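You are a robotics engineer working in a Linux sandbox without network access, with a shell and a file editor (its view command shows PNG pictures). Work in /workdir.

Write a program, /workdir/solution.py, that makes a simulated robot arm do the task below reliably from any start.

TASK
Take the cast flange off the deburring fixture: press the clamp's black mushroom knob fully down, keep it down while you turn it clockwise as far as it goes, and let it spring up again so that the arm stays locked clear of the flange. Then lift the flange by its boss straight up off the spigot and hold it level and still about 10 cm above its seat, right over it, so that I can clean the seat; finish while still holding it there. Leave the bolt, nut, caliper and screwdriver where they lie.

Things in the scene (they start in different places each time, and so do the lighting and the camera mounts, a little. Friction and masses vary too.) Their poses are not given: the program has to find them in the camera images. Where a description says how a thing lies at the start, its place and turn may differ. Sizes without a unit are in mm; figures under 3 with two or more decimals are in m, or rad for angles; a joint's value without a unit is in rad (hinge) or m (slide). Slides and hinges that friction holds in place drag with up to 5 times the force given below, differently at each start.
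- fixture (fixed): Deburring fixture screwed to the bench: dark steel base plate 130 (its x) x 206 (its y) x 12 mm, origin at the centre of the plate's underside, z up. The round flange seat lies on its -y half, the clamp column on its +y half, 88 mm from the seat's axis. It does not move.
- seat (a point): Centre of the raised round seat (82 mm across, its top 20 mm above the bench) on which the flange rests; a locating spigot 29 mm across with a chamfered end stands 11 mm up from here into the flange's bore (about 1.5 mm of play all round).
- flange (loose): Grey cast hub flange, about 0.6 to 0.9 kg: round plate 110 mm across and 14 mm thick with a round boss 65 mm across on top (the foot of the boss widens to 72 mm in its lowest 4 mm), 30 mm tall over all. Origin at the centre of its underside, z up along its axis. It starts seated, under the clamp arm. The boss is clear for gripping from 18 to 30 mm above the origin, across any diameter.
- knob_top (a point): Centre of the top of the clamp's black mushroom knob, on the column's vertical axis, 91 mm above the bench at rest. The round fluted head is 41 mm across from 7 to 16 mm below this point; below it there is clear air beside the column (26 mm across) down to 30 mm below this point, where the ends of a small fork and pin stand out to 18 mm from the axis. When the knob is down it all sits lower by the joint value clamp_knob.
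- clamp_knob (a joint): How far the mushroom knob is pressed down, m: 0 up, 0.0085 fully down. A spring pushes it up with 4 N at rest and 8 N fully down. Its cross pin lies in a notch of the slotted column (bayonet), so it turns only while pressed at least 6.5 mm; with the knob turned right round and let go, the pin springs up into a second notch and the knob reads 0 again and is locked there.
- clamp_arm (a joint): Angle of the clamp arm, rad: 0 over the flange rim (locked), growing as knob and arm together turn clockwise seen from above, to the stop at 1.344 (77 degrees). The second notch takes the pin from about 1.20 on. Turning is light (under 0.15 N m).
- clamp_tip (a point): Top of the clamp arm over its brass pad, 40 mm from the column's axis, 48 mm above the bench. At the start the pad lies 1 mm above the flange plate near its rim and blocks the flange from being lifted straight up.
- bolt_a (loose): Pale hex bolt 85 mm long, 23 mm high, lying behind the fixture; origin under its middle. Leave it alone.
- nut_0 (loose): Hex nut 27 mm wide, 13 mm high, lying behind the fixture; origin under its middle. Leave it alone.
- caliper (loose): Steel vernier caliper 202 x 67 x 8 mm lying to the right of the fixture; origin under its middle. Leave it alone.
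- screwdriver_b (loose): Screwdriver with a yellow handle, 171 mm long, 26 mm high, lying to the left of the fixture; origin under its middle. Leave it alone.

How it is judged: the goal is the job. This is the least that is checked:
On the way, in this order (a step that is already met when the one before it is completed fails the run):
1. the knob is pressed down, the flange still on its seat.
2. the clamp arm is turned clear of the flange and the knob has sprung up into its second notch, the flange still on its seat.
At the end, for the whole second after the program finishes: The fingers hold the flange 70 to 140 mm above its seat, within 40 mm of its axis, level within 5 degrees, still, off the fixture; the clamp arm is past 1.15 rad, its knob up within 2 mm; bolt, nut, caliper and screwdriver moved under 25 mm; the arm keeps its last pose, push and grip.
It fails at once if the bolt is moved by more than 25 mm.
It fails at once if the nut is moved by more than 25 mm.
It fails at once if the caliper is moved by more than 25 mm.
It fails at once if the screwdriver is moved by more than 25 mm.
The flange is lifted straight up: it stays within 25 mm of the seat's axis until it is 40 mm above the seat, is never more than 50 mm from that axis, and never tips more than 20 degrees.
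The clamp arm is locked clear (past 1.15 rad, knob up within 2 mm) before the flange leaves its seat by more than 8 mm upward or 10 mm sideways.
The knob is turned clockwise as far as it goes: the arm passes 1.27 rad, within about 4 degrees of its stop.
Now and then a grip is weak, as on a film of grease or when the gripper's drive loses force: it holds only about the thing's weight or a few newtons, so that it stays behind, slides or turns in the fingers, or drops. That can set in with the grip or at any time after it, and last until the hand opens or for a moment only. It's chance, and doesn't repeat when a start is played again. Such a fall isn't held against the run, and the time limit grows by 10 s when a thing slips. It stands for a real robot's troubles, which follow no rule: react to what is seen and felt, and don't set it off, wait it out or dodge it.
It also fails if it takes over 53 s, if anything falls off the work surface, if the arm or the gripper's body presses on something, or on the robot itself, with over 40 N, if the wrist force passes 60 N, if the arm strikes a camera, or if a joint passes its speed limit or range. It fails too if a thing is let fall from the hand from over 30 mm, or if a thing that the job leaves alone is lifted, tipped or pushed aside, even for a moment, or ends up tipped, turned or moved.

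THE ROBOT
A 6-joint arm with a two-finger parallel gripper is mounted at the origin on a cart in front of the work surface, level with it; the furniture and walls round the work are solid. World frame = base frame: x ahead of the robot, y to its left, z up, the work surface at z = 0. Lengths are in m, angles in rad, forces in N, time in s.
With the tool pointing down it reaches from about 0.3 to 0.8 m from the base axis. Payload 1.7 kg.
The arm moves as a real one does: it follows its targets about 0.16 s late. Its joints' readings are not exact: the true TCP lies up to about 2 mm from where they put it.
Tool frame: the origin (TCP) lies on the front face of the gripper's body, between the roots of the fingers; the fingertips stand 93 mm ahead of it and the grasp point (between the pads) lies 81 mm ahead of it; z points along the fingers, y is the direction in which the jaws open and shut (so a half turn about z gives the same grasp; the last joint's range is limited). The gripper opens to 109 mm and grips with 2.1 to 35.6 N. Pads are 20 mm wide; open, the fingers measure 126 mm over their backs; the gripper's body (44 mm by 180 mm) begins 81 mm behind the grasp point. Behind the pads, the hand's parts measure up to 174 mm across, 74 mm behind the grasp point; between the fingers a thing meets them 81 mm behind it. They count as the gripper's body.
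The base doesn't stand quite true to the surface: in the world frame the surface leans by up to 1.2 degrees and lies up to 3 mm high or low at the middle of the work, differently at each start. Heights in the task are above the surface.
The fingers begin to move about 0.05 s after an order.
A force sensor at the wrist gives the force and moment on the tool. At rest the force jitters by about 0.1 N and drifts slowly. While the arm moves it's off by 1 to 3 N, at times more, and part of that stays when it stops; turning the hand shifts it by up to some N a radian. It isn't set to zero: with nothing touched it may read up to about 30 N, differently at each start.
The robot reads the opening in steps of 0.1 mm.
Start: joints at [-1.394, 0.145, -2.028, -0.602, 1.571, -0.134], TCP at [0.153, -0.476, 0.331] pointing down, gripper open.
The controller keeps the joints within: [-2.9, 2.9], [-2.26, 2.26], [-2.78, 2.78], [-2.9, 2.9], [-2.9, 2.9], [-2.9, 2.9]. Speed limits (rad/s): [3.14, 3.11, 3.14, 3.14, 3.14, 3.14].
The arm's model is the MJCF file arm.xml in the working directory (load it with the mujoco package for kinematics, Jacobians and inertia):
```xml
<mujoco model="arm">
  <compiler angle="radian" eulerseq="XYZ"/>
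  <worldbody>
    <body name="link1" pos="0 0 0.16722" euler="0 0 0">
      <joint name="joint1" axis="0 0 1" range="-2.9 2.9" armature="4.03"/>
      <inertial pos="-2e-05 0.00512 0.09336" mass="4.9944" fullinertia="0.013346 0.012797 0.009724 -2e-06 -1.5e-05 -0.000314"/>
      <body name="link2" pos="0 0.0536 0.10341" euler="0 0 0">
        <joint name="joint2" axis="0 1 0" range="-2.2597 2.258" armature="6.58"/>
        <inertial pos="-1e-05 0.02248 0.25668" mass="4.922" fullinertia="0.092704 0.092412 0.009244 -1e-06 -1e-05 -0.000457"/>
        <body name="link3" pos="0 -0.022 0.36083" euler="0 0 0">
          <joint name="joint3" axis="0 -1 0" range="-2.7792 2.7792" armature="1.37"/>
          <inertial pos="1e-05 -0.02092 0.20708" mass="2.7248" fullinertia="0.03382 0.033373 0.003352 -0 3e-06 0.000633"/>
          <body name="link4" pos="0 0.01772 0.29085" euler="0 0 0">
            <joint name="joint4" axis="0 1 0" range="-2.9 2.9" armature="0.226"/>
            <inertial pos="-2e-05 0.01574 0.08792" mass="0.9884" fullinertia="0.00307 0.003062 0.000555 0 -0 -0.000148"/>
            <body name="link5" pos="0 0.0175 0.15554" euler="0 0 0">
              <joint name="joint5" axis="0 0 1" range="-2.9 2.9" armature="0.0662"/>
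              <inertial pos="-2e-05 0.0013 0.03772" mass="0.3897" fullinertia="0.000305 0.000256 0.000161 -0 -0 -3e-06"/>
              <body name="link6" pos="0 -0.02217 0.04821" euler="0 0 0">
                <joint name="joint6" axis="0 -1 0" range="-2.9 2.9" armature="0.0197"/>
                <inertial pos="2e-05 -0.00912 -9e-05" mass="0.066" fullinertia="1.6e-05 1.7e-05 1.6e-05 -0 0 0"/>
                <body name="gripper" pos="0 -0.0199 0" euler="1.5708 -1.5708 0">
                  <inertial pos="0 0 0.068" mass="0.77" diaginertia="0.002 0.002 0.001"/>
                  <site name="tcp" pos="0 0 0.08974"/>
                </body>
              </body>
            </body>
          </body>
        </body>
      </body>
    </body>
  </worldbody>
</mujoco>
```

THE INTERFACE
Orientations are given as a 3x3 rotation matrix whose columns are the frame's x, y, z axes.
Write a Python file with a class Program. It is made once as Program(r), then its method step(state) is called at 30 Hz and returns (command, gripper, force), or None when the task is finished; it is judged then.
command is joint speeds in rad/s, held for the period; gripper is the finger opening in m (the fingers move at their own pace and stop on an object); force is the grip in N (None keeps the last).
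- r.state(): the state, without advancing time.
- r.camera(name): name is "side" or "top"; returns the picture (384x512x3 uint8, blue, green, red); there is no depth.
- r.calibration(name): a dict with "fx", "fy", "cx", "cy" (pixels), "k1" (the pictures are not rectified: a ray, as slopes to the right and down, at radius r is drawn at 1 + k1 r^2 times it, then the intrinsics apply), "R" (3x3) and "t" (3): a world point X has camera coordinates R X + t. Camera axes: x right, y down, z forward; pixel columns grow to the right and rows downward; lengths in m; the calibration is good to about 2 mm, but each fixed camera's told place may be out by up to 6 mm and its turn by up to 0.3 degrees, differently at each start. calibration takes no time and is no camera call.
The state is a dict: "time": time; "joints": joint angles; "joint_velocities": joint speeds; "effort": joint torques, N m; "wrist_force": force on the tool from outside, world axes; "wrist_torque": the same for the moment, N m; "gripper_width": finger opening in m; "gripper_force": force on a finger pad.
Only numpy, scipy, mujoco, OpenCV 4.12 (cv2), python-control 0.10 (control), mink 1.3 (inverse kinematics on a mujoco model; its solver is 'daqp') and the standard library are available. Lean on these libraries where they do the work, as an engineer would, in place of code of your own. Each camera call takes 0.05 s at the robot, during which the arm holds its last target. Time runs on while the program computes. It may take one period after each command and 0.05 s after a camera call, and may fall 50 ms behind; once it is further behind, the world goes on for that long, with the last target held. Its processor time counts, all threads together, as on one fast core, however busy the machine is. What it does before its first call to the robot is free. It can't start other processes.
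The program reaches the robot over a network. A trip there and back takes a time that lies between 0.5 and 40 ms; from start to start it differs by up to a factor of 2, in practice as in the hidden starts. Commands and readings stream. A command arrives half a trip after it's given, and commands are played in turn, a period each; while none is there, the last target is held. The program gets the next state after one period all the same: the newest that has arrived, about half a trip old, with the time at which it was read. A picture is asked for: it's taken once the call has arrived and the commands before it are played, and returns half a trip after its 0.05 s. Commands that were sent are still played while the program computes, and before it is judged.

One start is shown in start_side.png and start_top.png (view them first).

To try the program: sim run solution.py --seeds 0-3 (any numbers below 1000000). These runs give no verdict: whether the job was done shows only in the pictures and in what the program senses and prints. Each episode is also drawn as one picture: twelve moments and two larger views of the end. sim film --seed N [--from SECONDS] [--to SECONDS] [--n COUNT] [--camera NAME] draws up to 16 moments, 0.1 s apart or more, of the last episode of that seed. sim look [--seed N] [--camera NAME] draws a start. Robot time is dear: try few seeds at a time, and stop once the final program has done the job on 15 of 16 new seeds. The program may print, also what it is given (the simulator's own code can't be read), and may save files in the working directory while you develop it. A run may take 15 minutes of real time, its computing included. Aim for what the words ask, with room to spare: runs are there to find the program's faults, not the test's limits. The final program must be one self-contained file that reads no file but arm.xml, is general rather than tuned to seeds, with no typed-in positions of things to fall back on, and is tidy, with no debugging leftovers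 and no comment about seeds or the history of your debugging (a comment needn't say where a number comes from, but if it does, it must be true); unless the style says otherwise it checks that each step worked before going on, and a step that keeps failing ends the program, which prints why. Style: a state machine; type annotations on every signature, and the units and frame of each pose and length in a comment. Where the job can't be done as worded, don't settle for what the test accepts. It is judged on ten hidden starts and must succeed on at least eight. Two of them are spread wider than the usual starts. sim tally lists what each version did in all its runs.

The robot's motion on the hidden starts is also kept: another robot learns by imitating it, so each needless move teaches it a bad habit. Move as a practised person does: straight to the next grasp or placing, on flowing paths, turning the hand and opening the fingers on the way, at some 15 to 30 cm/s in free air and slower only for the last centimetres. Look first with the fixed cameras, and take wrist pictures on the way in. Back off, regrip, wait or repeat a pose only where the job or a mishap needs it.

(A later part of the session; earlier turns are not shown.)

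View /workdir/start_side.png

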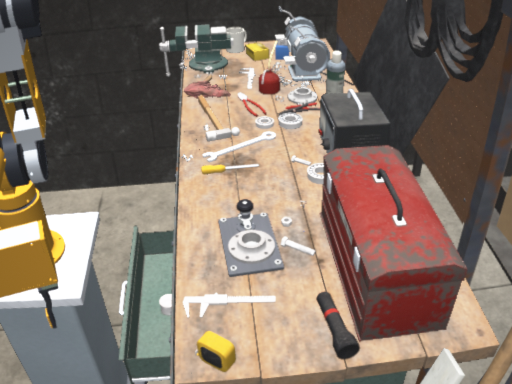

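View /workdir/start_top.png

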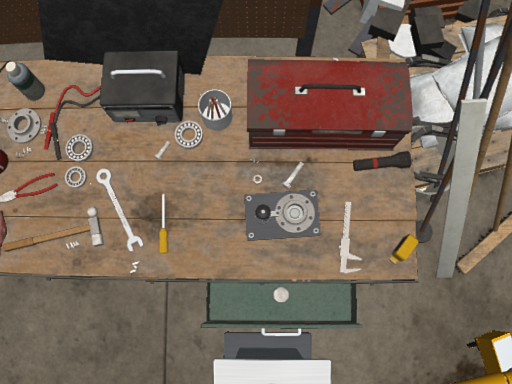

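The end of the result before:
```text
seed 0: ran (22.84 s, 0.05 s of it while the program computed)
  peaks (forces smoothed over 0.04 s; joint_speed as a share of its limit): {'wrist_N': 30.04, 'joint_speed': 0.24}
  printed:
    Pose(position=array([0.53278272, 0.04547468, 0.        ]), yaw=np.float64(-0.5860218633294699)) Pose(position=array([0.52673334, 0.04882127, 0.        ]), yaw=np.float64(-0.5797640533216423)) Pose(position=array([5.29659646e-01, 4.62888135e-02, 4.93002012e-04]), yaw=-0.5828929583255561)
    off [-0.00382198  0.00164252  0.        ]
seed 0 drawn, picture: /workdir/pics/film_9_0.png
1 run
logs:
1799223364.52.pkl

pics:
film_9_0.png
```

View /workdir/pics/film_9_0.png

```bash
cd /workdir; cat > p.py <<'E'
import pickle,glob,numpy as np,matplotlib;matplotlib.use('Agg');import matplotlib.pyplot as P,cv2
L,pics,*_=pickle.load(open(sorted(glob.glob('logs/*'))[-1],'rb'))
for i,(ph,a) in enumerate(L):
    if i%2==0 and a[0]>3: print(f'{ph:6}{a[0]:6.2f}',*[f'{x*1e3:6.1f}' for x in a[1:4]],f'{a[4]:.3f}|',*[f'{x*1e3:5.1f}' for x in a[5:8]-a[1:4]],f'{a[8]%(2*np.pi):.3f}|',*[f'{x:5.1f}' for x in a[9:12]],*[f'{x:5.2f}' for x in a[12:15]],f'{a[15]*1e3:.1f} {a[16]:.1f}')
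cv2.imwrite('a.png',np.hstack([cv2.resize(p[1][90:270,200:330],None,fx=3,fy=3,interpolation=cv2.INTER_CUBIC) for p in pics]))
E
python p.py > o.txt; head -170 o.txt
```

```bash
cd /workdir; tail -n +171 o.txt
```

View /workdir/a.png

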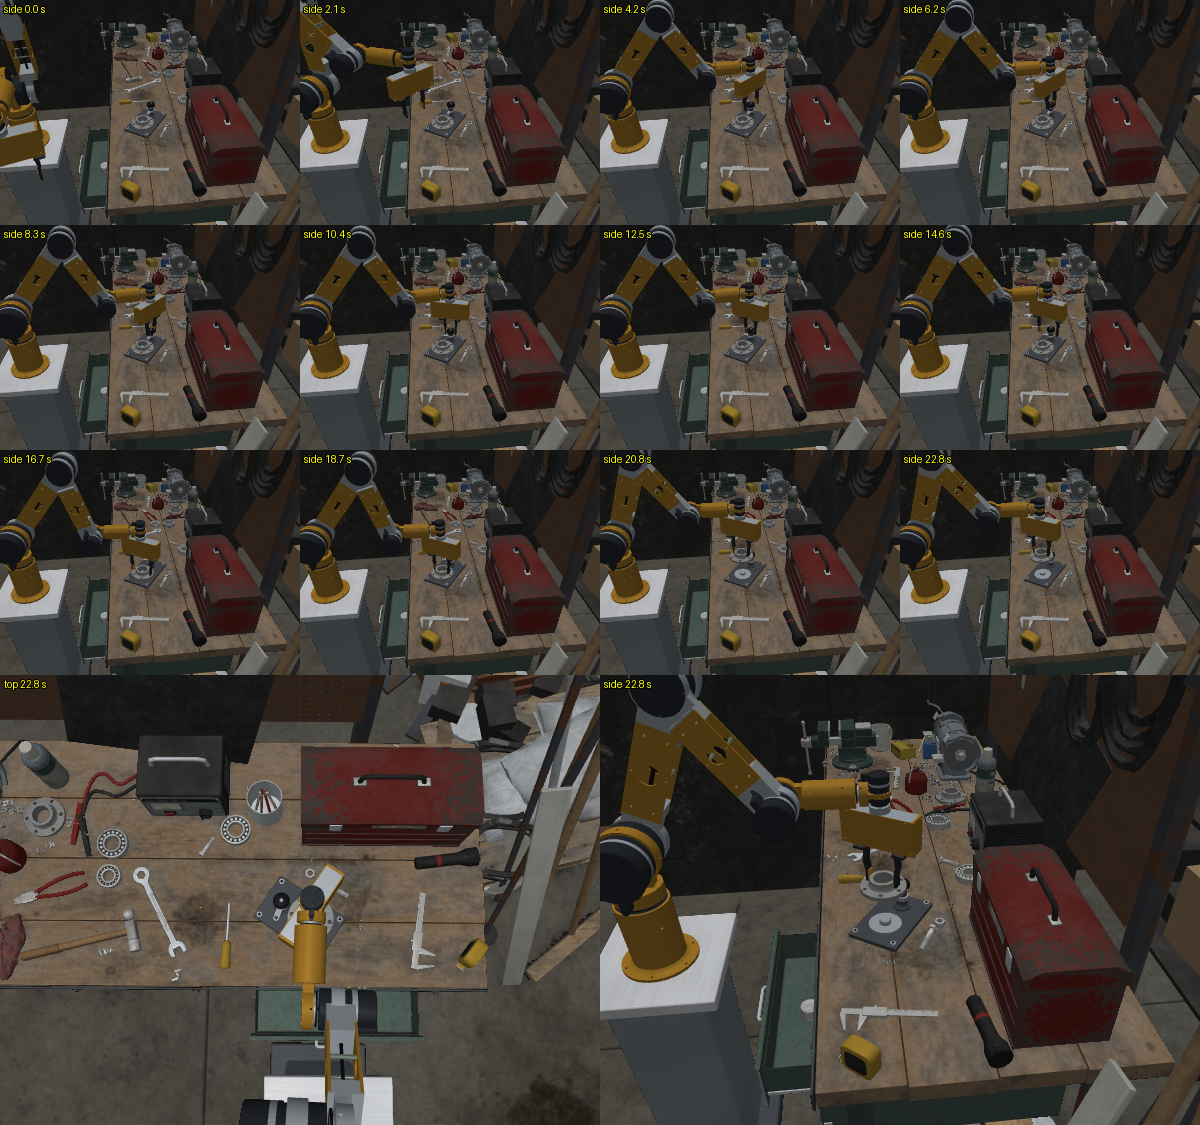

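```text
app     3.07  577.4  118.7  118.5 3.903| -11.1 -12.8  40.2 3.906|   6.5  13.6 -20.9  0.38 -0.04  0.09 75.0 0.0
app     3.13  577.8  119.4  108.6 3.903|  -7.3  -7.0  37.8 3.906|   6.3  13.2 -21.3  0.37 -0.05  0.09 75.0 0.0
app     3.20  578.0  119.6  100.2 3.903|  -5.1  -3.4  33.8 3.906|   6.1  12.7 -21.5  0.37 -0.05  0.10 75.0 0.0
app     3.27  578.1  119.7   93.3 3.903|  -3.6  -1.4  29.4 3.905|   6.3  12.9 -21.2  0.35 -0.03  0.08 75.0 0.0
app     3.33  578.1  119.8   87.9 3.903|  -2.0  -0.2  25.5 3.905|   6.4  12.6 -21.9  0.36 -0.03  0.09 75.0 0.0
app     3.40  578.1  119.8   84.0 3.903|  -0.5   0.3  21.8 3.905|   5.8  12.6 -21.3  0.36 -0.02  0.08 75.0 0.0
app     3.47  578.1  119.8   81.4 3.903|   0.7   0.6  17.9 3.904|   6.1  12.9 -21.3  0.35 -0.01  0.09 75.0 0.0
app     3.53  578.1  119.8   80.2 3.903|   1.0   0.7  13.4 3.904|   6.5  12.9 -22.0  0.36 -0.01  0.09 75.0 0.0
app     3.60  578.1  119.8   80.0 3.903|   0.9   0.6   8.6 3.904|   5.9  12.8 -22.0  0.34 -0.01  0.08 75.0 0.0
app     3.67  578.1  119.8   80.0 3.903|   0.6   0.6   5.0 3.904|   6.0  12.8 -21.7  0.34 -0.01  0.09 75.0 0.0
app     3.73  578.1  119.8   80.0 3.903|   0.6   0.6   2.9 3.904|   6.2  12.8 -21.6  0.35 -0.02  0.08 75.0 0.0
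app     3.80  578.1  119.8   80.0 3.903|   0.7   0.6   2.2 3.904|   6.2  12.7 -21.4  0.35 -0.04  0.07 75.0 0.0
app     3.87  578.1  119.8   80.0 3.903|   0.8   0.6   2.0 3.904|   6.2  12.7 -21.4  0.33 -0.02  0.08 75.0 0.0
app     3.93  578.1  119.8   80.0 3.903|   0.8   0.6   1.9 3.904|   6.0  12.8 -21.4  0.34 -0.02  0.09 75.0 0.0
app     4.00  578.1  119.8   80.0 3.903|   0.8   0.6   1.8 3.904|   5.9  12.9 -21.3  0.35 -0.02  0.09 75.0 0.0
app     4.07  578.1  119.8   80.0 3.903|   0.8   0.6   1.5 3.904|   6.1  12.9 -21.0  0.35 -0.02  0.08 75.0 0.0
close   4.13  578.1  119.8   80.0 3.903|   0.7   0.6   1.3 3.904|   0.0   0.0   0.0  0.00  0.00  0.00 75.0 0.0
close   4.20  578.1  119.8   80.0 3.903|   0.6   0.6   1.1 3.904|  -0.0   0.3   0.0  0.01 -0.00  0.01 75.0 0.0
close   4.27  578.1  119.8   80.0 3.903|   0.6   0.6   1.0 3.904|   0.0   0.3  -0.1  0.01 -0.02  0.01 70.7 0.0
close   4.33  578.1  119.8   80.0 3.903|   0.6   0.6   1.0 3.904|  -0.1   0.3  -0.1  0.01 -0.02  0.01 61.7 0.0
close   4.40  578.1  119.8   80.0 3.903|   0.6   0.6   0.9 3.904|  -0.2   0.3  -0.1  0.00 -0.02  0.01 51.6 0.0
close   4.47  578.1  119.8   80.0 3.903|   0.6   0.5   0.9 3.904|  -3.9  -1.1   1.9 -0.45  0.82 -0.01 41.2 2.7
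close   4.53  578.0  119.7   80.0 3.903|  -0.1  -0.0   0.3 3.904|  -3.8  -3.9   3.2 -0.71  0.55 -0.04 39.3 8.0
close   4.60  578.0  119.7   80.0 3.903|  -0.0  -0.0   0.3 3.903|  -3.5  -4.0   3.3 -0.70  0.54 -0.04 39.3 8.0
close   4.67  577.9  119.6   80.0 3.903|  -0.0   0.0   0.3 3.903|  -3.8  -4.2   3.3 -0.72  0.59 -0.03 39.3 8.0
close   4.73  577.9  119.6   80.0 3.903|   0.0   0.1   0.3 3.903|  -3.7  -4.1   3.4 -0.71  0.58 -0.04 39.3 8.0
close   4.80  577.9  119.6   80.0 3.903|   0.1   0.1   0.3 3.904|  -3.7  -4.0   3.4 -0.71  0.56 -0.04 39.3 8.0
close   4.87  577.8  119.5   80.0 3.903|   0.1   0.2   0.3 3.904|  -3.8  -4.1   3.5 -0.70  0.57 -0.04 39.3 8.0
close   4.93  577.8  119.5   80.0 3.903|   0.1   0.2   0.3 3.904|  -3.8  -4.0   3.4 -0.71  0.58 -0.03 39.3 8.0
close   5.00  577.8  119.4   80.0 3.903|   0.2   0.2   0.3 3.904|  -3.8  -4.0   3.5 -0.72  0.57 -0.02 39.3 8.0
close   5.07  577.7  119.4   80.0 3.903|   0.2   0.3   0.3 3.904|  -3.8  -4.1   3.4 -0.71  0.56 -0.05 39.3 8.0
close   5.13  577.7  119.4   80.0 3.903|   0.2   0.3   0.3 3.904|  -3.8  -4.1   3.4 -0.72  0.56 -0.05 39.3 8.0
close   5.20  577.6  119.3   80.0 3.903|   0.3   0.4   0.3 3.904|  -4.3  -4.2   3.2 -0.74  0.66 -0.02 39.3 8.0
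close   5.27  577.6  119.3   80.0 3.903|   0.3   0.4   0.3 3.904|  -3.5  -4.2   3.4 -0.71  0.54 -0.02 39.3 8.0
close   5.33  577.6  119.2   80.0 3.903|   0.4   0.4   0.3 3.904|  -3.5  -4.1   3.4 -0.73  0.55 -0.04 39.3 8.0
close   5.40  577.5  119.2   80.0 3.903|   0.4   0.4   0.3 3.903|  -3.6  -3.0   3.3 -0.54  0.52 -0.04 39.3 8.0
close   5.47  577.5  119.2   80.0 3.903|   0.4   0.4   0.3 3.903|  -3.5  -2.2   3.4 -0.37  0.52 -0.01 39.3 8.0
close   5.53  577.5  119.1   80.0 3.903|   0.5   0.4   0.3 3.903|  -3.3  -2.3   3.3 -0.38  0.51 -0.02 39.3 8.0
close   5.60  577.4  119.1   80.0 3.903|   0.5   0.5   0.3 3.903|  -3.4  -2.0   3.4 -0.32  0.52  0.00 39.3 8.0
close   5.67  577.4  119.1   80.0 3.903|   0.5   0.4   0.3 3.903|  -3.2  -1.4   3.5 -0.25  0.51  0.00 39.3 8.0
close   5.73  577.4  119.1   80.0 3.903|   0.5   0.4   0.3 3.902|  -3.0  -1.1   3.6 -0.19  0.48  0.01 39.3 8.0
firm    5.80  577.3  119.1   80.0 3.903|   0.6   0.4   0.3 3.902|  -2.9  -0.7   3.4 -0.12  0.46  0.02 39.3 8.0
firm    5.87  577.3  119.1   80.0 3.903|   0.6   0.4   0.3 3.902|  -2.8  -0.4   3.5 -0.06  0.44  0.04 38.9 35.0
firm    5.93  577.3  119.1   80.0 3.903|   0.6   0.4   0.2 3.902|  -2.6   0.0   3.4  0.01  0.39  0.03 38.9 35.0
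firm    6.00  577.3  119.1   80.0 3.903|   0.6   0.4   0.2 3.902|  -2.3   0.2   3.5  0.05  0.35  0.04 38.9 35.0
firm    6.07  577.2  119.1   80.0 3.903|   0.6   0.4   0.2 3.902|  -2.2   0.5   3.5  0.13  0.31  0.03 38.9 35.0
firm    6.13  577.2  119.1   80.0 3.903|   0.6   0.4   0.2 3.902|  -2.0   0.7   3.4  0.16  0.27  0.04 38.9 35.0
firm    6.20  577.2  119.1   80.0 3.903|   0.6   0.3   0.2 3.902|  -1.7   1.0   3.5  0.23  0.20  0.05 38.9 35.0
firm    6.27  577.2  119.1   80.0 3.903|   0.7   0.3   0.2 3.902|  -1.5   1.0   3.4  0.27  0.16  0.01 38.9 35.0
press   6.49  577.2  119.1   79.5 3.903|   0.6   0.3   0.8 3.903|  -0.6   1.7   3.4  0.37 -0.01 -0.01 38.9 35.0
press   6.56  577.2  119.2   78.9 3.903|   0.6   0.3   1.3 3.903|  -0.5   1.8   3.4  0.41 -0.06 -0.01 38.9 35.0
press   6.62  577.2  119.2   78.4 3.903|   0.6   0.2   1.8 3.903|  -0.6   1.9   3.4  0.42 -0.05 -0.01 38.9 35.0
press   6.69  577.1  119.2   77.9 3.903|   0.7   0.2   2.4 3.903|  -1.1   1.9   3.4  0.35  0.13 -0.01 38.9 35.0
press   6.76  577.1  119.2   77.3 3.903|   0.7   0.2   3.0 3.903|  -1.9   1.7   3.5  0.32  0.30 -0.01 38.9 35.0
press   6.83  577.1  119.2   76.8 3.903|   0.8   0.2   3.6 3.903|  -2.7   1.6   3.4  0.23  0.49 -0.01 38.9 35.0
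press   6.89  577.1  119.2   76.3 3.903|   0.8   0.1   4.2 3.903|  -3.8   1.3   3.5  0.18  0.72 -0.01 38.9 35.0
press   6.96  577.0  119.3   75.7 3.903|   0.9   0.1   4.6 3.903|  -4.7   1.3   3.6  0.12  0.89 -0.02 38.9 35.0
press   7.03  577.0  119.3   75.2 3.903|   0.9   0.1   4.4 3.903|  -4.5   1.2   3.8  0.15  0.91 -0.00 38.9 35.0
press   7.09  576.9  119.3   74.7 3.903|   1.0   0.1   3.9 3.903|  -4.4   1.7   4.4  0.21  0.83 -0.00 38.9 35.0
press   7.16  576.9  119.3   74.1 3.903|   1.0   0.1   3.5 3.903|  -4.0   1.9   5.1  0.24  0.77 -0.02 38.9 35.0
press   7.22  576.8  119.3   73.6 3.903|   1.1   0.1   3.3 3.903|  -4.1   1.9   5.2  0.26  0.77 -0.00 38.9 35.0
press   7.29  576.8  119.3   73.1 3.903|   1.1   0.1   3.2 3.903|  -4.5   1.9   5.3  0.30  0.84 -0.01 38.9 35.0
press   7.36  576.8  119.4   72.5 3.903|   1.2   0.1   3.2 3.903|  -5.0   1.7   5.7  0.27  0.97 -0.01 38.9 35.0
press   7.42  576.7  119.4   72.0 3.903|   1.2   0.1   3.2 3.903|  -5.1   1.9   5.9  0.28  0.94 -0.00 38.9 35.0
press   7.49  576.7  119.4   71.5 3.903|   1.3   0.0   3.3 3.903|  -4.8   1.9   6.3  0.29  0.92  0.00 38.9 35.0
press   7.56  576.6  119.4   70.9 3.903|   1.3   0.0   3.3 3.903|  -4.7   2.0   6.5  0.29  0.96 -0.02 38.9 35.0
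press   7.62  576.6  119.4   70.4 3.903|   1.4   0.0   3.4 3.903|  -4.9   2.1   6.5  0.28  0.98 -0.01 38.9 35.0
press   7.69  576.5  119.5   69.9 3.903|   1.4  -0.0   3.5 3.903|  -4.9   2.3   7.0  0.30  0.98 -0.01 38.9 35.0
press   7.76  576.5  119.5   69.3 3.903|   1.5  -0.0   3.5 3.903|  -5.0   2.3   7.2  0.30  1.00 -0.02 38.9 35.0
press   7.83  576.4  119.5   68.8 3.903|   1.5  -0.1   3.6 3.903|  -5.1   2.3   7.3  0.31  1.02 -0.02 38.9 35.0
pw      7.89  576.4  119.5   68.5 3.903|   1.7  -0.1   3.7 3.903| -10.6   1.8  15.0  0.12  2.19 -0.01 38.9 35.0
pw      7.96  576.4  119.5   68.5 3.903|   1.8  -0.1   3.6 3.903| -13.8   1.6  18.9  0.03  2.83 -0.02 38.9 35.0
pw      8.03  576.4  119.5   68.5 3.903|   1.9  -0.1   3.6 3.903| -16.1   1.4  21.9 -0.05  3.32 -0.01 38.9 35.0
pw      8.09  576.4  119.5   68.5 3.903|   1.9  -0.1   3.6 3.903| -17.0   1.5  23.1 -0.08  3.53 -0.02 38.9 35.0
pw      8.16  576.4  119.5   68.5 3.903|   1.9  -0.1   3.6 3.903| -17.1   1.4  23.1 -0.08  3.55 -0.01 38.9 35.0
pw      8.22  576.4  119.5   68.5 3.903|   1.9  -0.1   3.5 3.903| -17.1   1.4  23.2 -0.10  3.55 -0.01 38.9 35.0
pw      8.29  576.4  119.5   68.5 3.903|   1.9  -0.1   3.6 3.903| -17.2   1.5  23.1 -0.10  3.57 -0.01 38.9 35.0
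pw      8.36  576.4  119.5   68.5 3.903|   1.9  -0.1   3.6 3.903| -17.2   1.4  23.2 -0.09  3.57 -0.01 38.9 35.0
turn    8.43  576.2  119.5   68.5 3.863|   2.1  -0.2   3.6 3.903| -17.2   1.4  23.2 -0.09  3.58 -0.01 38.9 35.0
turn    8.49  576.0  119.5   68.5 3.823|   2.3  -0.2   3.6 3.903| -17.1   1.4  23.2 -0.09  3.57 -0.01 38.9 35.0
turn    8.56  575.9  119.5   68.5 3.783|   2.4  -0.2   3.6 3.889| -17.0   1.2  23.3 -0.12  3.53  0.22 38.9 35.0
turn    8.62  575.7  119.6   68.5 3.743|   2.5  -0.2   3.6 3.861| -16.6   0.7  23.2 -0.15  3.51  0.22 38.9 35.0
turn    8.69  575.5  119.6   68.5 3.703|   2.7  -0.2   3.6 3.828| -16.2   1.3  23.7 -0.11  3.46  0.23 38.9 35.0
turn    8.76  575.4  119.6   68.5 3.663|   2.8  -0.3   3.6 3.790| -15.0   1.6  24.0 -0.14  3.44  0.21 38.9 35.0
turn    8.82  575.2  119.6   68.5 3.623|   2.9  -0.3   3.6 3.752| -15.2   1.5  23.8 -0.15  3.43  0.22 38.9 35.0
turn    8.89  575.1  119.6   68.5 3.583|   3.0  -0.3   3.5 3.712| -15.0   1.0  24.7 -0.17  3.43  0.23 38.9 35.0
turn    8.96  574.9  119.6   68.5 3.543|   3.1  -0.4   3.5 3.672| -14.6   0.9  25.0 -0.15  3.42  0.24 38.9 35.0
turn    9.03  574.8  119.6   68.5 3.503|   3.1  -0.4   3.5 3.633| -14.1   1.3  25.8 -0.12  3.41  0.23 38.9 35.0
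turn    9.09  574.6  119.6   68.5 3.463|   3.2  -0.4   3.5 3.593| -14.0   1.2  26.1 -0.10  3.42  0.24 38.9 35.0
turn    9.16  574.5  119.7   68.5 3.423|   3.3  -0.4   3.5 3.553| -13.1   1.5  26.4 -0.10  3.41  0.25 38.9 35.0
turn    9.22  574.4  119.7   68.5 3.383|   3.4  -0.4   3.5 3.513| -13.3   1.3  26.4 -0.08  3.45  0.25 38.9 35.0
turn    9.29  574.3  119.7   68.5 3.343|   3.5  -0.4   3.5 3.472| -12.5   1.3  26.9 -0.05  3.47  0.26 38.9 35.0
turn    9.36  574.1  119.7   68.5 3.303|   3.5  -0.4   3.5 3.432| -11.7   1.9  26.6  0.05  3.30  0.27 38.9 35.0
turn    9.43  574.0  119.7   68.5 3.263|   3.6  -0.4   3.5 3.392| -11.8   1.7  27.5  0.09  3.34  0.26 38.9 35.0
turn    9.49  573.9  119.7   68.5 3.223|   3.7  -0.5   3.5 3.352| -10.4   2.0  24.8  0.22  2.89  0.26 38.9 35.0
turn    9.56  573.8  119.8   68.5 3.183|   3.7  -0.5   3.5 3.312|  -9.7   2.0  25.3  0.27  2.91  0.27 38.9 35.0
turn    9.62  573.7  119.8   68.5 3.143|   3.8  -0.5   3.4 3.272|  -9.0   2.1  26.1  0.32  2.93  0.26 38.9 35.0
turn    9.69  573.6  119.8   68.5 3.103|   3.8  -0.5   3.4 3.232|  -9.3   2.1  26.2  0.38  2.96  0.29 38.9 35.0
turn    9.76  573.5  119.8   68.5 3.063|   3.9  -0.5   3.4 3.192|  -7.2   2.5  22.8  0.53  2.33  0.27 38.9 35.0
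turn    9.82  573.5  119.8   68.5 3.023|   3.9  -0.5   3.4 3.152|  -6.9   2.7  23.5  0.59  2.35  0.27 38.9 35.0
turn    9.89  573.4  119.9   68.5 2.983|   4.0  -0.5   3.4 3.112|  -7.6   2.6  23.8  0.65  2.37  0.26 38.9 35.0
turn    9.96  573.3  119.9   68.5 2.943|   4.0  -0.6   3.4 3.072|  -7.5   2.8  23.9  0.72  2.42  0.28 38.9 35.0
turn   10.03  573.3  119.9   68.5 2.903|   4.0  -0.6   3.4 3.032|  -7.2   3.6  23.9  0.81  2.45  0.29 38.9 35.0
turn   10.09  573.2  120.0   68.5 2.863|   4.1  -0.6   3.4 2.992|  -6.3   3.2  24.3  0.89  2.30  0.28 38.9 35.0
turn   10.16  573.1  120.0   68.5 2.823|   4.1  -0.6   3.4 2.952|  -6.7   3.7  24.0  0.98  2.34  0.29 38.9 35.0
turn   10.22  573.1  120.0   68.5 2.783|   4.2  -0.7   3.4 2.912|  -5.7   3.8  22.6  1.04  1.93  0.26 38.9 35.0
turn   10.29  573.0  120.1   68.5 2.743|   4.2  -0.7   3.4 2.872|  -5.2   3.5  22.9  1.12  1.96  0.29 38.9 35.0
turn   10.36  573.0  120.1   68.5 2.703|   4.2  -0.7   3.4 2.832|  -5.1   3.4  22.9  1.19  1.97  0.27 38.9 35.0
turn   10.43  572.9  120.2   68.5 2.689|   4.2  -0.7   3.4 2.791|  -4.9   3.6  23.2  1.20  1.95  0.28 38.9 35.0
turn   10.49  572.9  120.2   68.5 2.676|   4.3  -0.8   3.4 2.753|  -4.9   3.5  23.2  1.30  1.96  0.27 38.9 35.0
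turn   10.56  572.8  120.2   68.5 2.663|   4.3  -0.8   3.4 2.723|  -4.8   3.5  23.4  1.28  1.93  0.27 38.9 35.0
turn   10.62  572.8  120.3   68.5 2.649|   4.3  -0.8   3.4 2.701|  -4.5   3.4  23.4  1.33  1.89  0.27 38.9 35.0
turn   10.69  572.7  120.3   68.5 2.636|   4.4  -0.8   3.4 2.684|  -3.8   3.7  23.0  1.35  1.74  0.27 38.9 35.0
turn   10.76  572.7  120.3   68.5 2.623|   4.4  -0.9   3.3 2.668|  -4.3   3.6  22.8  1.39  1.74  0.26 38.9 35.0
turn   10.82  572.6  120.4   68.5 2.609|   4.4  -0.9   3.4 2.654|  -3.9   3.2  22.5  1.35  1.68  0.27 38.9 35.0
turn   10.89  572.6  120.4   68.5 2.596|   4.5  -0.9   3.4 2.640|  -3.6   3.5  22.5  1.39  1.63  0.27 38.9 35.0
turn   10.96  572.6  120.4   68.5 2.583|   4.5  -0.9   3.3 2.627|  -3.3   3.7  22.1  1.41  1.60  0.27 38.9 35.0
turn   11.03  572.5  120.5   68.5 2.569|   4.5  -1.0   3.4 2.613|  -3.3   3.6  22.4  1.44  1.58  0.27 38.9 35.0
turn   11.09  572.5  120.5   68.5 2.556|   4.5  -1.0   3.3 2.600|  -3.3   3.6  22.2  1.48  1.56  0.26 38.9 35.0
turn   11.16  572.5  120.5   68.5 2.543|   4.5  -1.0   3.4 2.586|  -3.5   3.7  22.0  1.43  1.52  0.27 38.9 35.0
turn   11.22  572.4  120.6   68.5 2.529|   4.6  -1.0   3.4 2.573|  -3.0   3.6  22.2  1.47  1.50  0.27 38.9 35.0
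turn   11.29  572.4  120.6   68.5 2.516|   4.6  -1.1   3.4 2.560|  -3.2   3.5  22.1  1.50  1.48  0.27 38.9 35.0
tw     11.36  572.4  120.6   68.5 2.509|   4.6  -1.1   3.4 2.548|  -1.6   3.7  19.4  1.39  1.01  0.79 38.9 35.0
tw     11.43  572.4  120.6   68.5 2.509|   4.6  -1.1   3.3 2.536|   2.5   4.0  15.4  1.31  0.01  1.32 38.9 35.0
tw     11.49  572.4  120.6   68.5 2.509|   4.6  -1.2   3.3 2.526|   2.3   4.0  14.4  1.12 -0.10  1.42 38.9 35.0
tw     11.56  572.4  120.6   68.5 2.509|   4.6  -1.2   3.3 2.520|   1.8   2.8  14.4  0.93 -0.12  1.11 38.9 35.0
tw     11.62  572.4  120.6   68.5 2.509|   4.6  -1.2   3.3 2.517|   1.9   2.8  14.5  0.92 -0.08  1.34 38.9 35.0
up     11.69  572.4  120.6   68.8 2.529|   4.6  -1.2   3.0 2.516|   2.0   2.8  14.4  0.92 -0.11  1.41 38.9 35.0
up     11.92  572.4  120.7   69.3 2.529|   4.6  -1.3   2.5 2.515|   2.2   2.8  14.3  0.92 -0.14  1.46 38.9 35.0
up     11.98  572.4  120.7   69.9 2.529|   4.6  -1.3   2.0 2.517|   2.3   2.8  14.4  0.93 -0.14  1.36 38.9 35.0
up     12.05  572.5  120.7   70.4 2.529|   4.5  -1.3   1.4 2.522|   2.0   2.9  14.1  0.96 -0.13  0.96 38.9 35.0
up     12.12  572.5  120.8   70.9 2.529|   4.5  -1.3   0.9 2.525|   2.3   3.0  14.2  0.97 -0.15  0.72 38.9 35.0
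up     12.18  572.5  120.8   71.5 2.529|   4.4  -1.4   0.5 2.526|   3.7   3.2   7.8  1.01 -0.41  0.63 38.9 35.0
up     12.25  572.6  120.8   72.0 2.529|   4.3  -1.4   0.1 2.527|   4.6   3.4   7.2  1.01 -0.59  0.57 38.9 35.0
up     12.32  572.6  120.9   72.5 2.529|   4.4  -1.4   0.0 2.527|   3.0   3.3   7.0  1.02 -0.27  0.56 38.9 35.0
up     12.38  572.6  120.9   73.1 2.529|   4.3  -1.5  -0.1 2.527|   4.3   3.4   6.9  1.01 -0.55  0.54 38.9 35.0
up     12.45  572.7  120.9   73.6 2.529|   4.2  -1.5  -0.1 2.527|   4.8   3.2   6.7  0.98 -0.66  0.54 38.9 35.0
up     12.52  572.7  121.0   74.1 2.529|   4.1  -1.6  -0.1 2.527|   5.7   3.3   6.2  0.98 -0.79  0.55 38.9 35.0
up     12.58  572.8  121.0   74.7 2.529|   4.0  -1.6  -0.2 2.527|   6.4   3.3   6.0  0.97 -0.94  0.54 38.9 35.0
up     12.65  572.9  121.0   75.2 2.529|   3.9  -1.6  -0.2 2.527|   7.1   3.2   5.9  0.96 -1.09  0.55 38.9 35.0
up     12.72  573.0  121.0   75.7 2.529|   3.9  -1.7  -0.3 2.527|   7.7   3.1   5.4  0.96 -1.24  0.53 38.9 35.0
up     12.78  573.0  121.1   76.3 2.529|   3.7  -1.7  -0.3 2.527|   8.5   3.3   5.4  0.95 -1.39  0.54 38.9 35.0
up     12.85  573.1  121.1   76.8 2.529|   3.6  -1.8  -0.4 2.527|   9.3   3.1   5.1  0.93 -1.55  0.54 38.9 35.0
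up     12.92  573.2  121.1   77.3 2.529|   3.5  -1.8  -0.5 2.527|  10.2   3.0   4.8  0.93 -1.74  0.54 38.9 35.0
up     12.98  573.3  121.2   77.9 2.529|   3.4  -1.8  -0.5 2.527|  11.1   3.0   4.7  0.91 -1.91  0.54 38.9 35.0
up     13.05  573.5  121.2   78.4 2.529|   3.2  -1.9  -0.6 2.527|  12.1   3.0   4.4  0.92 -2.11  0.54 38.9 35.0
up     13.12  573.6  121.2   78.9 2.529|   3.1  -1.9  -0.7 2.527|  12.4   3.2   4.2  0.90 -2.20  0.54 38.9 35.0
up     13.18  573.7  121.3   79.5 2.529|   3.0  -2.0  -0.8 2.527|  11.8   3.0   4.0  0.86 -2.08  0.53 38.9 35.0
up     13.25  573.8  121.3   80.0 2.529|   2.9  -2.0  -0.9 2.527|  11.6   2.8   3.7  0.84 -2.05  0.55 38.9 35.0
up     13.32  573.9  121.3   80.5 2.529|   2.8  -2.0  -1.0 2.527|  11.4   2.5   3.5  0.81 -2.04  0.54 38.9 35.0
up     13.38  574.0  121.3   81.1 2.529|   2.7  -2.0  -1.1 2.527|  11.2   2.6   3.2  0.78 -2.01  0.54 38.9 35.0
up     13.45  574.2  121.4   81.6 2.529|   2.6  -2.1  -1.3 2.527|  10.7   2.8   3.3  0.75 -1.98  0.53 38.9 35.0
up     13.52  574.3  121.4   82.1 2.529|   2.3  -2.1  -1.6 2.527|  14.0   3.0  -1.9  0.75 -2.66  0.55 38.9 35.0
open   13.58  574.3  121.4   82.1 2.529|   2.2  -2.2  -1.5 2.527|  16.8   3.5  -5.4  0.82 -3.24  0.54 38.9 35.0
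open   13.65  574.3  121.4   82.1 2.529|   2.1  -2.3  -1.5 2.527|   7.6  -0.1   0.1  0.31 -1.33  0.15 40.1 2.4
open   13.72  574.3  121.4   82.1 2.529|   0.8  -2.6  -2.4 2.527|   0.7   0.2  -0.4  0.26 -0.10  0.06 47.5 0.0
open   13.78  574.3  121.4   82.1 2.529|   0.4  -2.6  -2.5 2.527|   0.9  -0.1  -0.2  0.25 -0.09  0.05 57.2 0.0
open   13.85  574.3  121.4   82.1 2.529|   0.3  -2.5  -1.9 2.527|   0.8  -0.2  -0.1  0.24 -0.10  0.06 67.5 0.0
open   13.92  574.3  121.4   82.1 2.529|   0.2  -2.0  -1.2 2.528|   0.5  -0.2  -0.2  0.25 -0.09  0.06 77.9 0.0
open   13.98  574.3  121.4   82.1 2.529|   0.1  -1.4  -0.7 2.529|   0.5  -0.1   0.2  0.25 -0.08  0.05 85.3 0.0
tofl   14.05  573.9  120.8   82.1 2.529|   0.4  -0.4  -0.3 2.529|   0.6   0.1  -0.2  0.26 -0.08  0.06 87.4 0.0
tofl   14.28  572.1  118.1   82.1 2.530|   2.0   3.0   0.0 2.530|   0.7  -0.1  -0.1  0.24 -0.09  0.04 88.0 0.0
tofl   14.34  568.8  113.1   82.1 2.530|   5.3   8.0   0.1 2.530|   0.6  -0.1  -0.2  0.24 -0.08  0.06 88.0 0.0
tofl   14.41  564.0  105.8   82.1 2.533|  10.3  15.3   0.9 2.530|   1.3  -0.0  -0.1  0.25 -0.11  0.06 88.0 0.0
tofl   14.47  558.5   97.5   82.1 2.537|  14.2  22.2   1.1 2.533|   1.2   0.5  -0.2  0.28 -0.13  0.05 88.0 0.0
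tofl   14.54  553.0   89.1   82.0 2.542|  16.3  25.9   1.1 2.535|   1.1   0.3  -0.2  0.30 -0.11  0.05 88.0 0.0
tofl   14.61  547.5   80.8   81.8 2.547|  17.1  27.1   1.0 2.537|   1.0  -0.2   0.1  0.26 -0.11  0.06 88.0 0.0
tofl   14.68  542.0   72.4   81.3 2.552|  17.5  27.3   1.4 2.539|   0.8   0.0  -0.3  0.26 -0.09  0.06 88.0 0.0
tofl   14.74  536.5   64.1   80.4 2.556|  17.8  27.3   2.3 2.543|   0.7  -0.3  -0.2  0.25 -0.10  0.06 88.0 0.0
tofl   14.81  531.3   56.2   78.3 2.558|  17.7  26.9   4.3 2.547|   1.0   0.4   0.6  0.25 -0.10  0.06 88.0 0.0
```

```text
tofl   14.88  527.6   50.5   73.8 2.559|  16.2  24.2   8.5 2.552|   0.8  -0.6  -0.6  0.25 -0.10  0.06 88.0 0.0
tofl   14.94  526.2   48.4   67.5 2.559|  12.3  18.1  13.9 2.555|   0.3  -0.5   0.1  0.25 -0.09  0.05 88.0 0.0
tofl   15.01  525.9   48.0   62.2 2.559|   8.1  11.1  17.4 2.556|   0.0  -0.8  -1.0  0.23 -0.04  0.05 88.0 0.0
tofl   15.07  525.8   47.9   58.3 2.559|   5.6   5.7  19.5 2.557|   0.3  -0.3   0.8  0.21 -0.07  0.05 88.0 0.0
tofl   15.14  525.8   47.9   55.8 2.559|   4.2   2.7  18.1 2.557|   0.1  -0.2   0.2  0.23 -0.06  0.04 88.0 0.0
tofl   15.21  525.8   47.9   54.7 2.559|   3.1   1.3  13.8 2.558|   0.6  -0.4   0.2  0.22 -0.08  0.05 88.0 0.0
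tofl   15.28  525.8   47.9   54.5 2.559|   2.0   0.8   8.4 2.559|   0.9  -0.2  -0.5  0.22 -0.08  0.06 88.0 0.0
tofl   15.34  525.8   47.9   54.5 2.559|   1.1   0.6   4.2 2.559|   0.4  -0.2  -0.8  0.24 -0.08  0.06 88.0 0.0
tofl   15.41  525.8   47.9   54.5 2.559|   0.7   0.6   1.9 2.559|   0.7  -0.3  -0.1  0.25 -0.08  0.06 88.0 0.0
tofl   15.47  525.8   47.9   54.5 2.559|   0.7   0.5   1.3 2.559|   0.7  -0.1  -0.3  0.25 -0.08  0.06 88.0 0.0
touch  15.54  525.8   47.9   54.2 2.559|   0.9   0.3   1.6 2.559|   0.0   0.0   0.0  0.00  0.00  0.00 88.0 0.0
touch  15.61  525.8   47.9   53.7 2.559|   1.1   0.2   2.3 2.559|   0.1   0.0  -0.0 -0.00 -0.00  0.01 88.0 0.0
touch  15.68  525.8   47.9   53.2 2.559|   1.1   0.1   2.8 2.559|   0.4   0.1   0.1  0.00 -0.01  0.01 88.0 0.0
touch  15.74  525.8   47.9   52.6 2.559|   1.1   0.1   3.0 2.559|   0.4   0.1   0.2 -0.00 -0.02  0.01 88.0 0.0
touch  15.81  525.8   47.9   52.1 2.559|   1.0   0.0   2.8 2.559|   0.1   0.1   0.0  0.01  0.00  0.00 88.0 0.0
touch  15.88  525.8   47.9   51.6 2.559|   0.8   0.0   2.6 2.559|   0.1   0.2   0.0  0.02 -0.00  0.01 88.0 0.0
touch  15.94  525.8   47.9   51.0 2.559|   0.7  -0.0   2.5 2.559|   0.1   0.4  -0.1  0.00 -0.00  0.02 88.0 0.0
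touch  16.01  525.8   47.9   50.5 2.559|   0.7  -0.0   2.4 2.559|  -0.0   0.3   0.2 -0.00 -0.02 -0.00 88.0 0.0
touch  16.07  525.8   47.9   50.0 2.559|   0.7  -0.0   2.4 2.559|   0.2   0.2   0.1  0.00 -0.02  0.02 88.0 0.0
touch  16.14  525.8   47.9   49.4 2.559|   0.7  -0.0   2.3 2.559|   0.2   0.2   0.0 -0.01  0.00  0.02 88.0 0.0
touch  16.21  525.8   47.9   48.9 2.559|   0.6  -0.0   2.3 2.559|   0.1   0.0  -0.1 -0.01 -0.01  0.01 88.0 0.0
touch  16.27  525.8   47.9   48.4 2.559|   0.6  -0.0   2.3 2.559|   0.1   0.1   0.1 -0.01 -0.01  0.00 88.0 0.0
touch  16.34  525.8   47.9   47.8 2.559|   0.6  -0.0   2.3 2.559|   0.1  -0.0   0.1 -0.00  0.01  0.01 88.0 0.0
touch  16.41  525.8   47.9   47.3 2.559|   0.6  -0.0   2.3 2.559|  -0.1   0.0   0.1 -0.00 -0.01  0.01 88.0 0.0
touch  16.48  525.8   47.9   46.8 2.559|   0.5  -0.0   2.3 2.559|   0.2   0.3   0.0 -0.00 -0.01  0.01 88.0 0.0
touch  16.54  525.8   47.9   46.2 2.559|   0.5  -0.0   2.3 2.559|   0.1   0.2  -0.0  0.00  0.00  0.01 88.0 0.0
touch  16.61  525.8   47.9   45.7 2.559|   0.5  -0.0   2.3 2.559|   0.2   0.2  -0.1 -0.01 -0.01  0.02 88.0 0.0
touch  16.68  525.8   47.9   45.2 2.559|   0.5  -0.0   2.2 2.559|   0.0   0.3   0.1  0.01 -0.01  0.01 88.0 0.0
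touch  16.74  525.8   47.9   44.6 2.559|   0.4  -0.0   2.2 2.559|   0.1   0.2   0.0  0.00 -0.00 -0.00 88.0 0.0
touch  16.81  525.8   47.9   44.1 2.559|   0.4  -0.0   2.2 2.559|   0.1   0.3  -0.0 -0.00 -0.00  0.01 88.0 0.0
tw     16.88  525.8   47.9   43.8 2.559|   0.5  -0.0   2.1 2.559|  -2.5   0.3   5.2 -0.02  0.44  0.01 88.0 2.5
tw     16.94  525.8   47.9   43.8 2.559|   0.9  -0.0   2.1 2.559|  -2.7  -0.2   8.0  0.06  0.64  0.02 88.0 4.0
tw     17.01  525.8   47.9   43.8 2.559|   1.1  -0.0   2.1 2.559|  -3.1  -0.6  10.9  0.10  0.92  0.03 88.0 5.4
tw     17.07  525.8   47.9   43.8 2.559|   1.3   0.0   2.0 2.559|  -3.3  -0.4  11.9  0.13  1.02  0.05 88.0 5.9
tw     17.14  525.8   47.9   43.8 2.559|   1.3   0.0   2.1 2.559|  -3.4  -0.4  12.1  0.16  1.07  0.07 88.0 6.0
tw     17.21  525.8   47.9   50.9 2.559|   1.3   0.0  -5.0 2.559|  -3.5  -0.4  12.0  0.16  1.10  0.06 88.0 6.0
tw     17.27  525.8   47.9   50.9 2.559|   1.3   0.0  -5.0 2.559|  -3.7  -0.4  12.1  0.14  1.11  0.07 88.0 6.1
tw     17.34  525.8   47.9   50.9 2.559|   1.3   0.0  -4.8 2.559|  -1.0   0.2   1.1  0.05  0.25  0.04 88.0 0.7
tw     17.41  525.8   47.9   50.9 2.559|   0.8   0.0  -3.8 2.559|   0.1  -0.0  -0.4 -0.01  0.00  0.00 88.0 0.0
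tw     17.48  525.8   47.9   50.9 2.559|   0.7   0.0  -2.3 2.559|   0.2   0.2  -0.4 -0.00  0.01 -0.00 88.0 0.0
close  17.54  525.8   47.9   50.9 2.559|   0.8   0.0  -0.9 2.559|   0.0   0.0   0.0  0.00  0.00  0.00 88.0 0.0
close  17.61  525.8   47.9   50.9 2.559|   0.8   0.0  -0.2 2.559|  -0.1   0.1  -0.1  0.03  0.01 -0.01 88.0 0.0
close  17.68  525.8   47.9   50.9 2.559|   0.8   0.0   0.1 2.559|  -0.2  -0.1  -0.1  0.01  0.01 -0.01 83.6 0.0
close  17.74  525.8   47.9   50.9 2.559|   0.7   0.0   0.2 2.559|  -0.3  -0.1  -0.0  0.03  0.00 -0.00 74.7 0.0
close  17.81  525.9   47.9   50.9 2.559|   1.0  -0.4   0.5 2.558|  12.6  -7.2  -3.8 -1.37 -2.39 -0.02 64.6 6.7
close  17.88  526.0   47.8   50.9 2.559|   0.9  -0.8   0.7 2.558|   6.9  -3.4  -4.2 -0.66 -1.34 -0.02 63.9 7.5
close  17.94  526.1   47.8   50.9 2.559|   0.8  -0.9   0.7 2.558|   6.4  -3.2  -4.2 -0.61 -1.27 -0.02 63.9 7.5
close  18.01  526.1   47.8   50.9 2.559|   0.8  -0.9   0.7 2.558|   6.4  -3.2  -4.1 -0.62 -1.25 -0.02 63.9 7.5
close  18.07  526.2   47.7   50.9 2.559|   0.7  -0.8   0.7 2.558|   6.5  -3.2  -4.2 -0.60 -1.26 -0.02 63.9 7.5
close  18.14  526.2   47.7   50.9 2.559|   0.6  -0.8   0.7 2.558|   6.4  -3.2  -4.1 -0.61 -1.27 -0.02 63.9 7.5
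close  18.21  526.3   47.7   50.9 2.559|   0.6  -0.8   0.7 2.558|   6.3  -3.1  -4.2 -0.61 -1.26 -0.03 63.9 7.5
close  18.27  526.4   47.7   50.9 2.559|   0.5  -0.7   0.7 2.558|   6.4  -3.1  -4.2 -0.61 -1.26 -0.01 63.9 7.5
close  18.34  526.4   47.6   50.9 2.559|   0.4  -0.7   0.7 2.558|   6.4  -3.2  -4.2 -0.62 -1.26 -0.02 63.9 7.5
close  18.41  526.5   47.6   50.9 2.559|   0.4  -0.7   0.7 2.558|   6.4  -3.2  -4.1 -0.61 -1.25 -0.04 63.9 7.5
close  18.48  526.6   47.6   50.9 2.559|   0.3  -0.7   0.7 2.558|   7.0  -3.4  -3.1 -0.65 -1.36 -0.02 63.9 7.6
firm   18.54  526.6   47.5   50.9 2.559|   0.2  -0.7   0.6 2.558|   6.5  -3.1  -2.6 -0.57 -1.25 -0.03 63.9 7.6
firm   18.61  526.7   47.5   50.9 2.559|   0.1  -0.8   0.6 2.558|   6.7  -3.5  -3.4 -0.68 -1.33 -0.04 63.0 34.0
firm   18.68  526.8   47.5   50.9 2.559|   0.0  -0.8   0.6 2.557|   6.3  -3.1  -3.4 -0.59 -1.25 -0.02 63.0 34.0
firm   18.74  526.8   47.4   50.9 2.559|  -0.1  -0.8   0.6 2.557|   6.2  -3.0  -3.3 -0.55 -1.23 -0.02 63.0 34.0
firm   18.81  526.9   47.4   50.9 2.559|  -0.1  -0.8   0.6 2.557|   6.9  -3.3  -2.0 -0.62 -1.32 -0.04 63.0 34.1
firm   18.88  527.0   47.4   50.9 2.559|  -0.2  -0.8   0.6 2.557|   6.5  -3.0  -1.9 -0.54 -1.24 -0.05 63.0 34.1
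firm   18.94  527.0   47.3   50.9 2.559|  -0.3  -0.8   0.6 2.557|   6.5  -3.0  -1.8 -0.51 -1.23 -0.05 63.0 34.2
firm   19.01  527.1   47.3   50.9 2.559|  -0.4  -0.7   0.5 2.558|   5.3  -2.8  -1.8 -0.48 -0.99 -0.03 63.0 34.2
lift   19.23  527.1   47.3   52.5 2.559|  -0.3  -0.8  -1.2 2.558|   3.5  -2.6   1.0 -0.43 -0.55 -0.04 63.0 34.4
lift   19.30  527.1   47.3   54.5 2.559|  -0.3  -0.8  -3.2 2.558|   2.0  -3.0   2.6 -0.43 -0.21 -0.03 63.0 34.6
lift   19.37  527.1   47.3   56.5 2.559|  -0.3  -0.8  -5.2 2.558|   6.2  -3.5  -4.5 -0.62 -1.20 -0.01 63.0 34.0
lift   19.43  527.1   47.3   58.5 2.559|  -0.6  -0.9  -6.7 2.558|   9.1  -6.9  -9.7 -1.46 -1.95 -0.02 63.0 33.4
lift   19.50  527.1   47.3   60.5 2.559|  -0.7  -1.1  -7.4 2.557|   7.9  -6.6  -9.5 -1.38 -1.65 -0.02 63.0 33.4
lift   19.57  527.1   47.3   62.5 2.559|  -0.8  -1.0  -7.6 2.557|   6.2  -5.1  -8.3 -1.04 -1.31 -0.02 63.0 33.5
lift   19.63  527.1   47.3   64.5 2.559|  -0.8  -1.0  -7.7 2.557|   4.5  -3.5  -7.9 -0.80 -1.02 -0.02 63.0 33.5
lift   19.70  527.1   47.3   65.7 2.559|  -1.0  -0.9  -6.9 2.557|   2.8  -2.8  -7.9 -0.51 -0.61 -0.04 63.0 33.6
lift   19.77  527.1   47.3   66.5 2.559|  -1.3  -0.3  -6.1 2.558|  -0.2   0.5  -7.7  0.12  0.02 -0.01 63.0 33.7
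lift   19.83  527.1   47.3   69.9 2.559|  -1.1  -0.3  -7.3 2.558|  -0.2  -0.3  -7.6  0.00 -0.02 -0.02 63.0 33.7
lift   19.90  527.1   47.3   75.9 2.559|  -0.8  -0.3 -11.5 2.558|  -0.2  -0.1  -7.3  0.02 -0.06 -0.01 63.0 33.7
lift   19.97  527.1   47.3   84.5 2.559|  -1.0  -0.3 -18.5 2.558|   0.1  -0.2  -7.7  0.02 -0.04 -0.03 63.0 33.7
lift   20.03  527.1   47.3   94.5 2.559|  -1.6  -0.3 -25.6 2.558|  -0.1  -0.1  -8.4  0.04 -0.01 -0.01 63.0 33.6
lift   20.10  527.1   47.3  104.5 2.559|  -1.9  -0.3 -30.2 2.558|   0.0  -0.6  -8.7  0.03  0.02 -0.00 63.0 33.6
lift   20.17  527.1   47.3  114.5 2.559|  -1.5  -0.3 -31.9 2.558|   0.0  -0.5  -7.9  0.03 -0.01 -0.02 63.0 33.6
lift   20.23  527.1   47.3  124.1 2.559|  -1.0  -0.3 -31.7 2.558|  -0.5  -0.2  -7.9  0.03 -0.02 -0.01 63.0 33.7
lift   20.30  527.1   47.3  132.2 2.559|  -0.6  -0.3 -29.5 2.558|   0.1   0.3  -7.2  0.04 -0.03 -0.01 63.0 33.7
lift   20.37  527.1   47.3  138.8 2.559|  -0.4  -0.3 -25.9 2.558|  -0.2  -0.4  -6.9  0.03  0.00 -0.02 63.0 33.7
lift   20.43  527.1   47.3  143.9 2.559|  -0.2  -0.3 -21.4 2.558|  -0.2   0.2  -6.9  0.04 -0.01 -0.00 63.0 33.7
lift   20.50  527.1   47.3  147.5 2.559|  -0.1  -0.3 -16.6 2.558|  -0.4  -0.2  -7.0  0.03 -0.01 -0.02 63.0 33.7
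lift   20.57  527.1   47.3  149.8 2.559|  -0.0  -0.4 -11.9 2.558|   0.1   0.1  -6.9  0.04 -0.00 -0.01 63.0 33.7
lift   20.63  527.1   47.3  150.8 2.559|  -0.0  -0.4  -7.5 2.558|   0.0  -0.4  -7.2  0.04  0.01 -0.01 63.0 33.7
hold   20.70  527.1   47.3  150.9 2.559|   0.1  -0.3  -3.7 2.558|   0.2   0.1  -7.2  0.03  0.01 -0.02 63.0 33.7
hold   20.77  527.1   47.3  150.9 2.559|   0.3  -0.4  -1.3 2.558|  -0.3   0.2  -7.0  0.06 -0.01 -0.02 63.0 33.7
hold   20.83  527.1   47.3  150.9 2.559|   0.3  -0.5  -0.3 2.558|  -0.1  -0.1  -6.8  0.01 -0.00  0.00 63.0 33.7
hold   20.90  527.1   47.3  150.9 2.559|   0.2  -0.5  -0.1 2.558|  -0.0  -0.0  -7.4  0.03  0.00 -0.01 63.0 33.7
hold   20.97  527.1   47.3  150.9 2.559|   0.1  -0.5  -0.2 2.558|  -0.1  -0.0  -7.6  0.04  0.02 -0.01 63.0 33.7
hold   21.03  527.1   47.3  150.9 2.559|   0.1  -0.5  -0.2 2.558|  -0.1   0.1  -7.5  0.03  0.00 -0.01 63.0 33.7
hold   21.10  527.1   47.3  150.9 2.559|   0.2  -0.5  -0.1 2.558|  -0.0   0.0  -7.3  0.02 -0.01 -0.00 63.0 33.7
hold   21.17  527.1   47.3  150.9 2.559|   0.3  -0.3  -0.0 2.558|  -0.0   0.1  -7.5  0.03  0.00 -0.02 63.0 33.7
hold   21.23  527.1   47.3  150.9 2.559|   0.3  -0.1   0.2 2.559|   0.2   0.0  -7.3  0.03  0.01 -0.03 63.0 33.7
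hold   21.30  527.1   47.3  150.9 2.559|   0.4  -0.1   0.5 2.559|  -0.1   0.3  -7.4  0.05  0.00 -0.01 63.0 33.7
```

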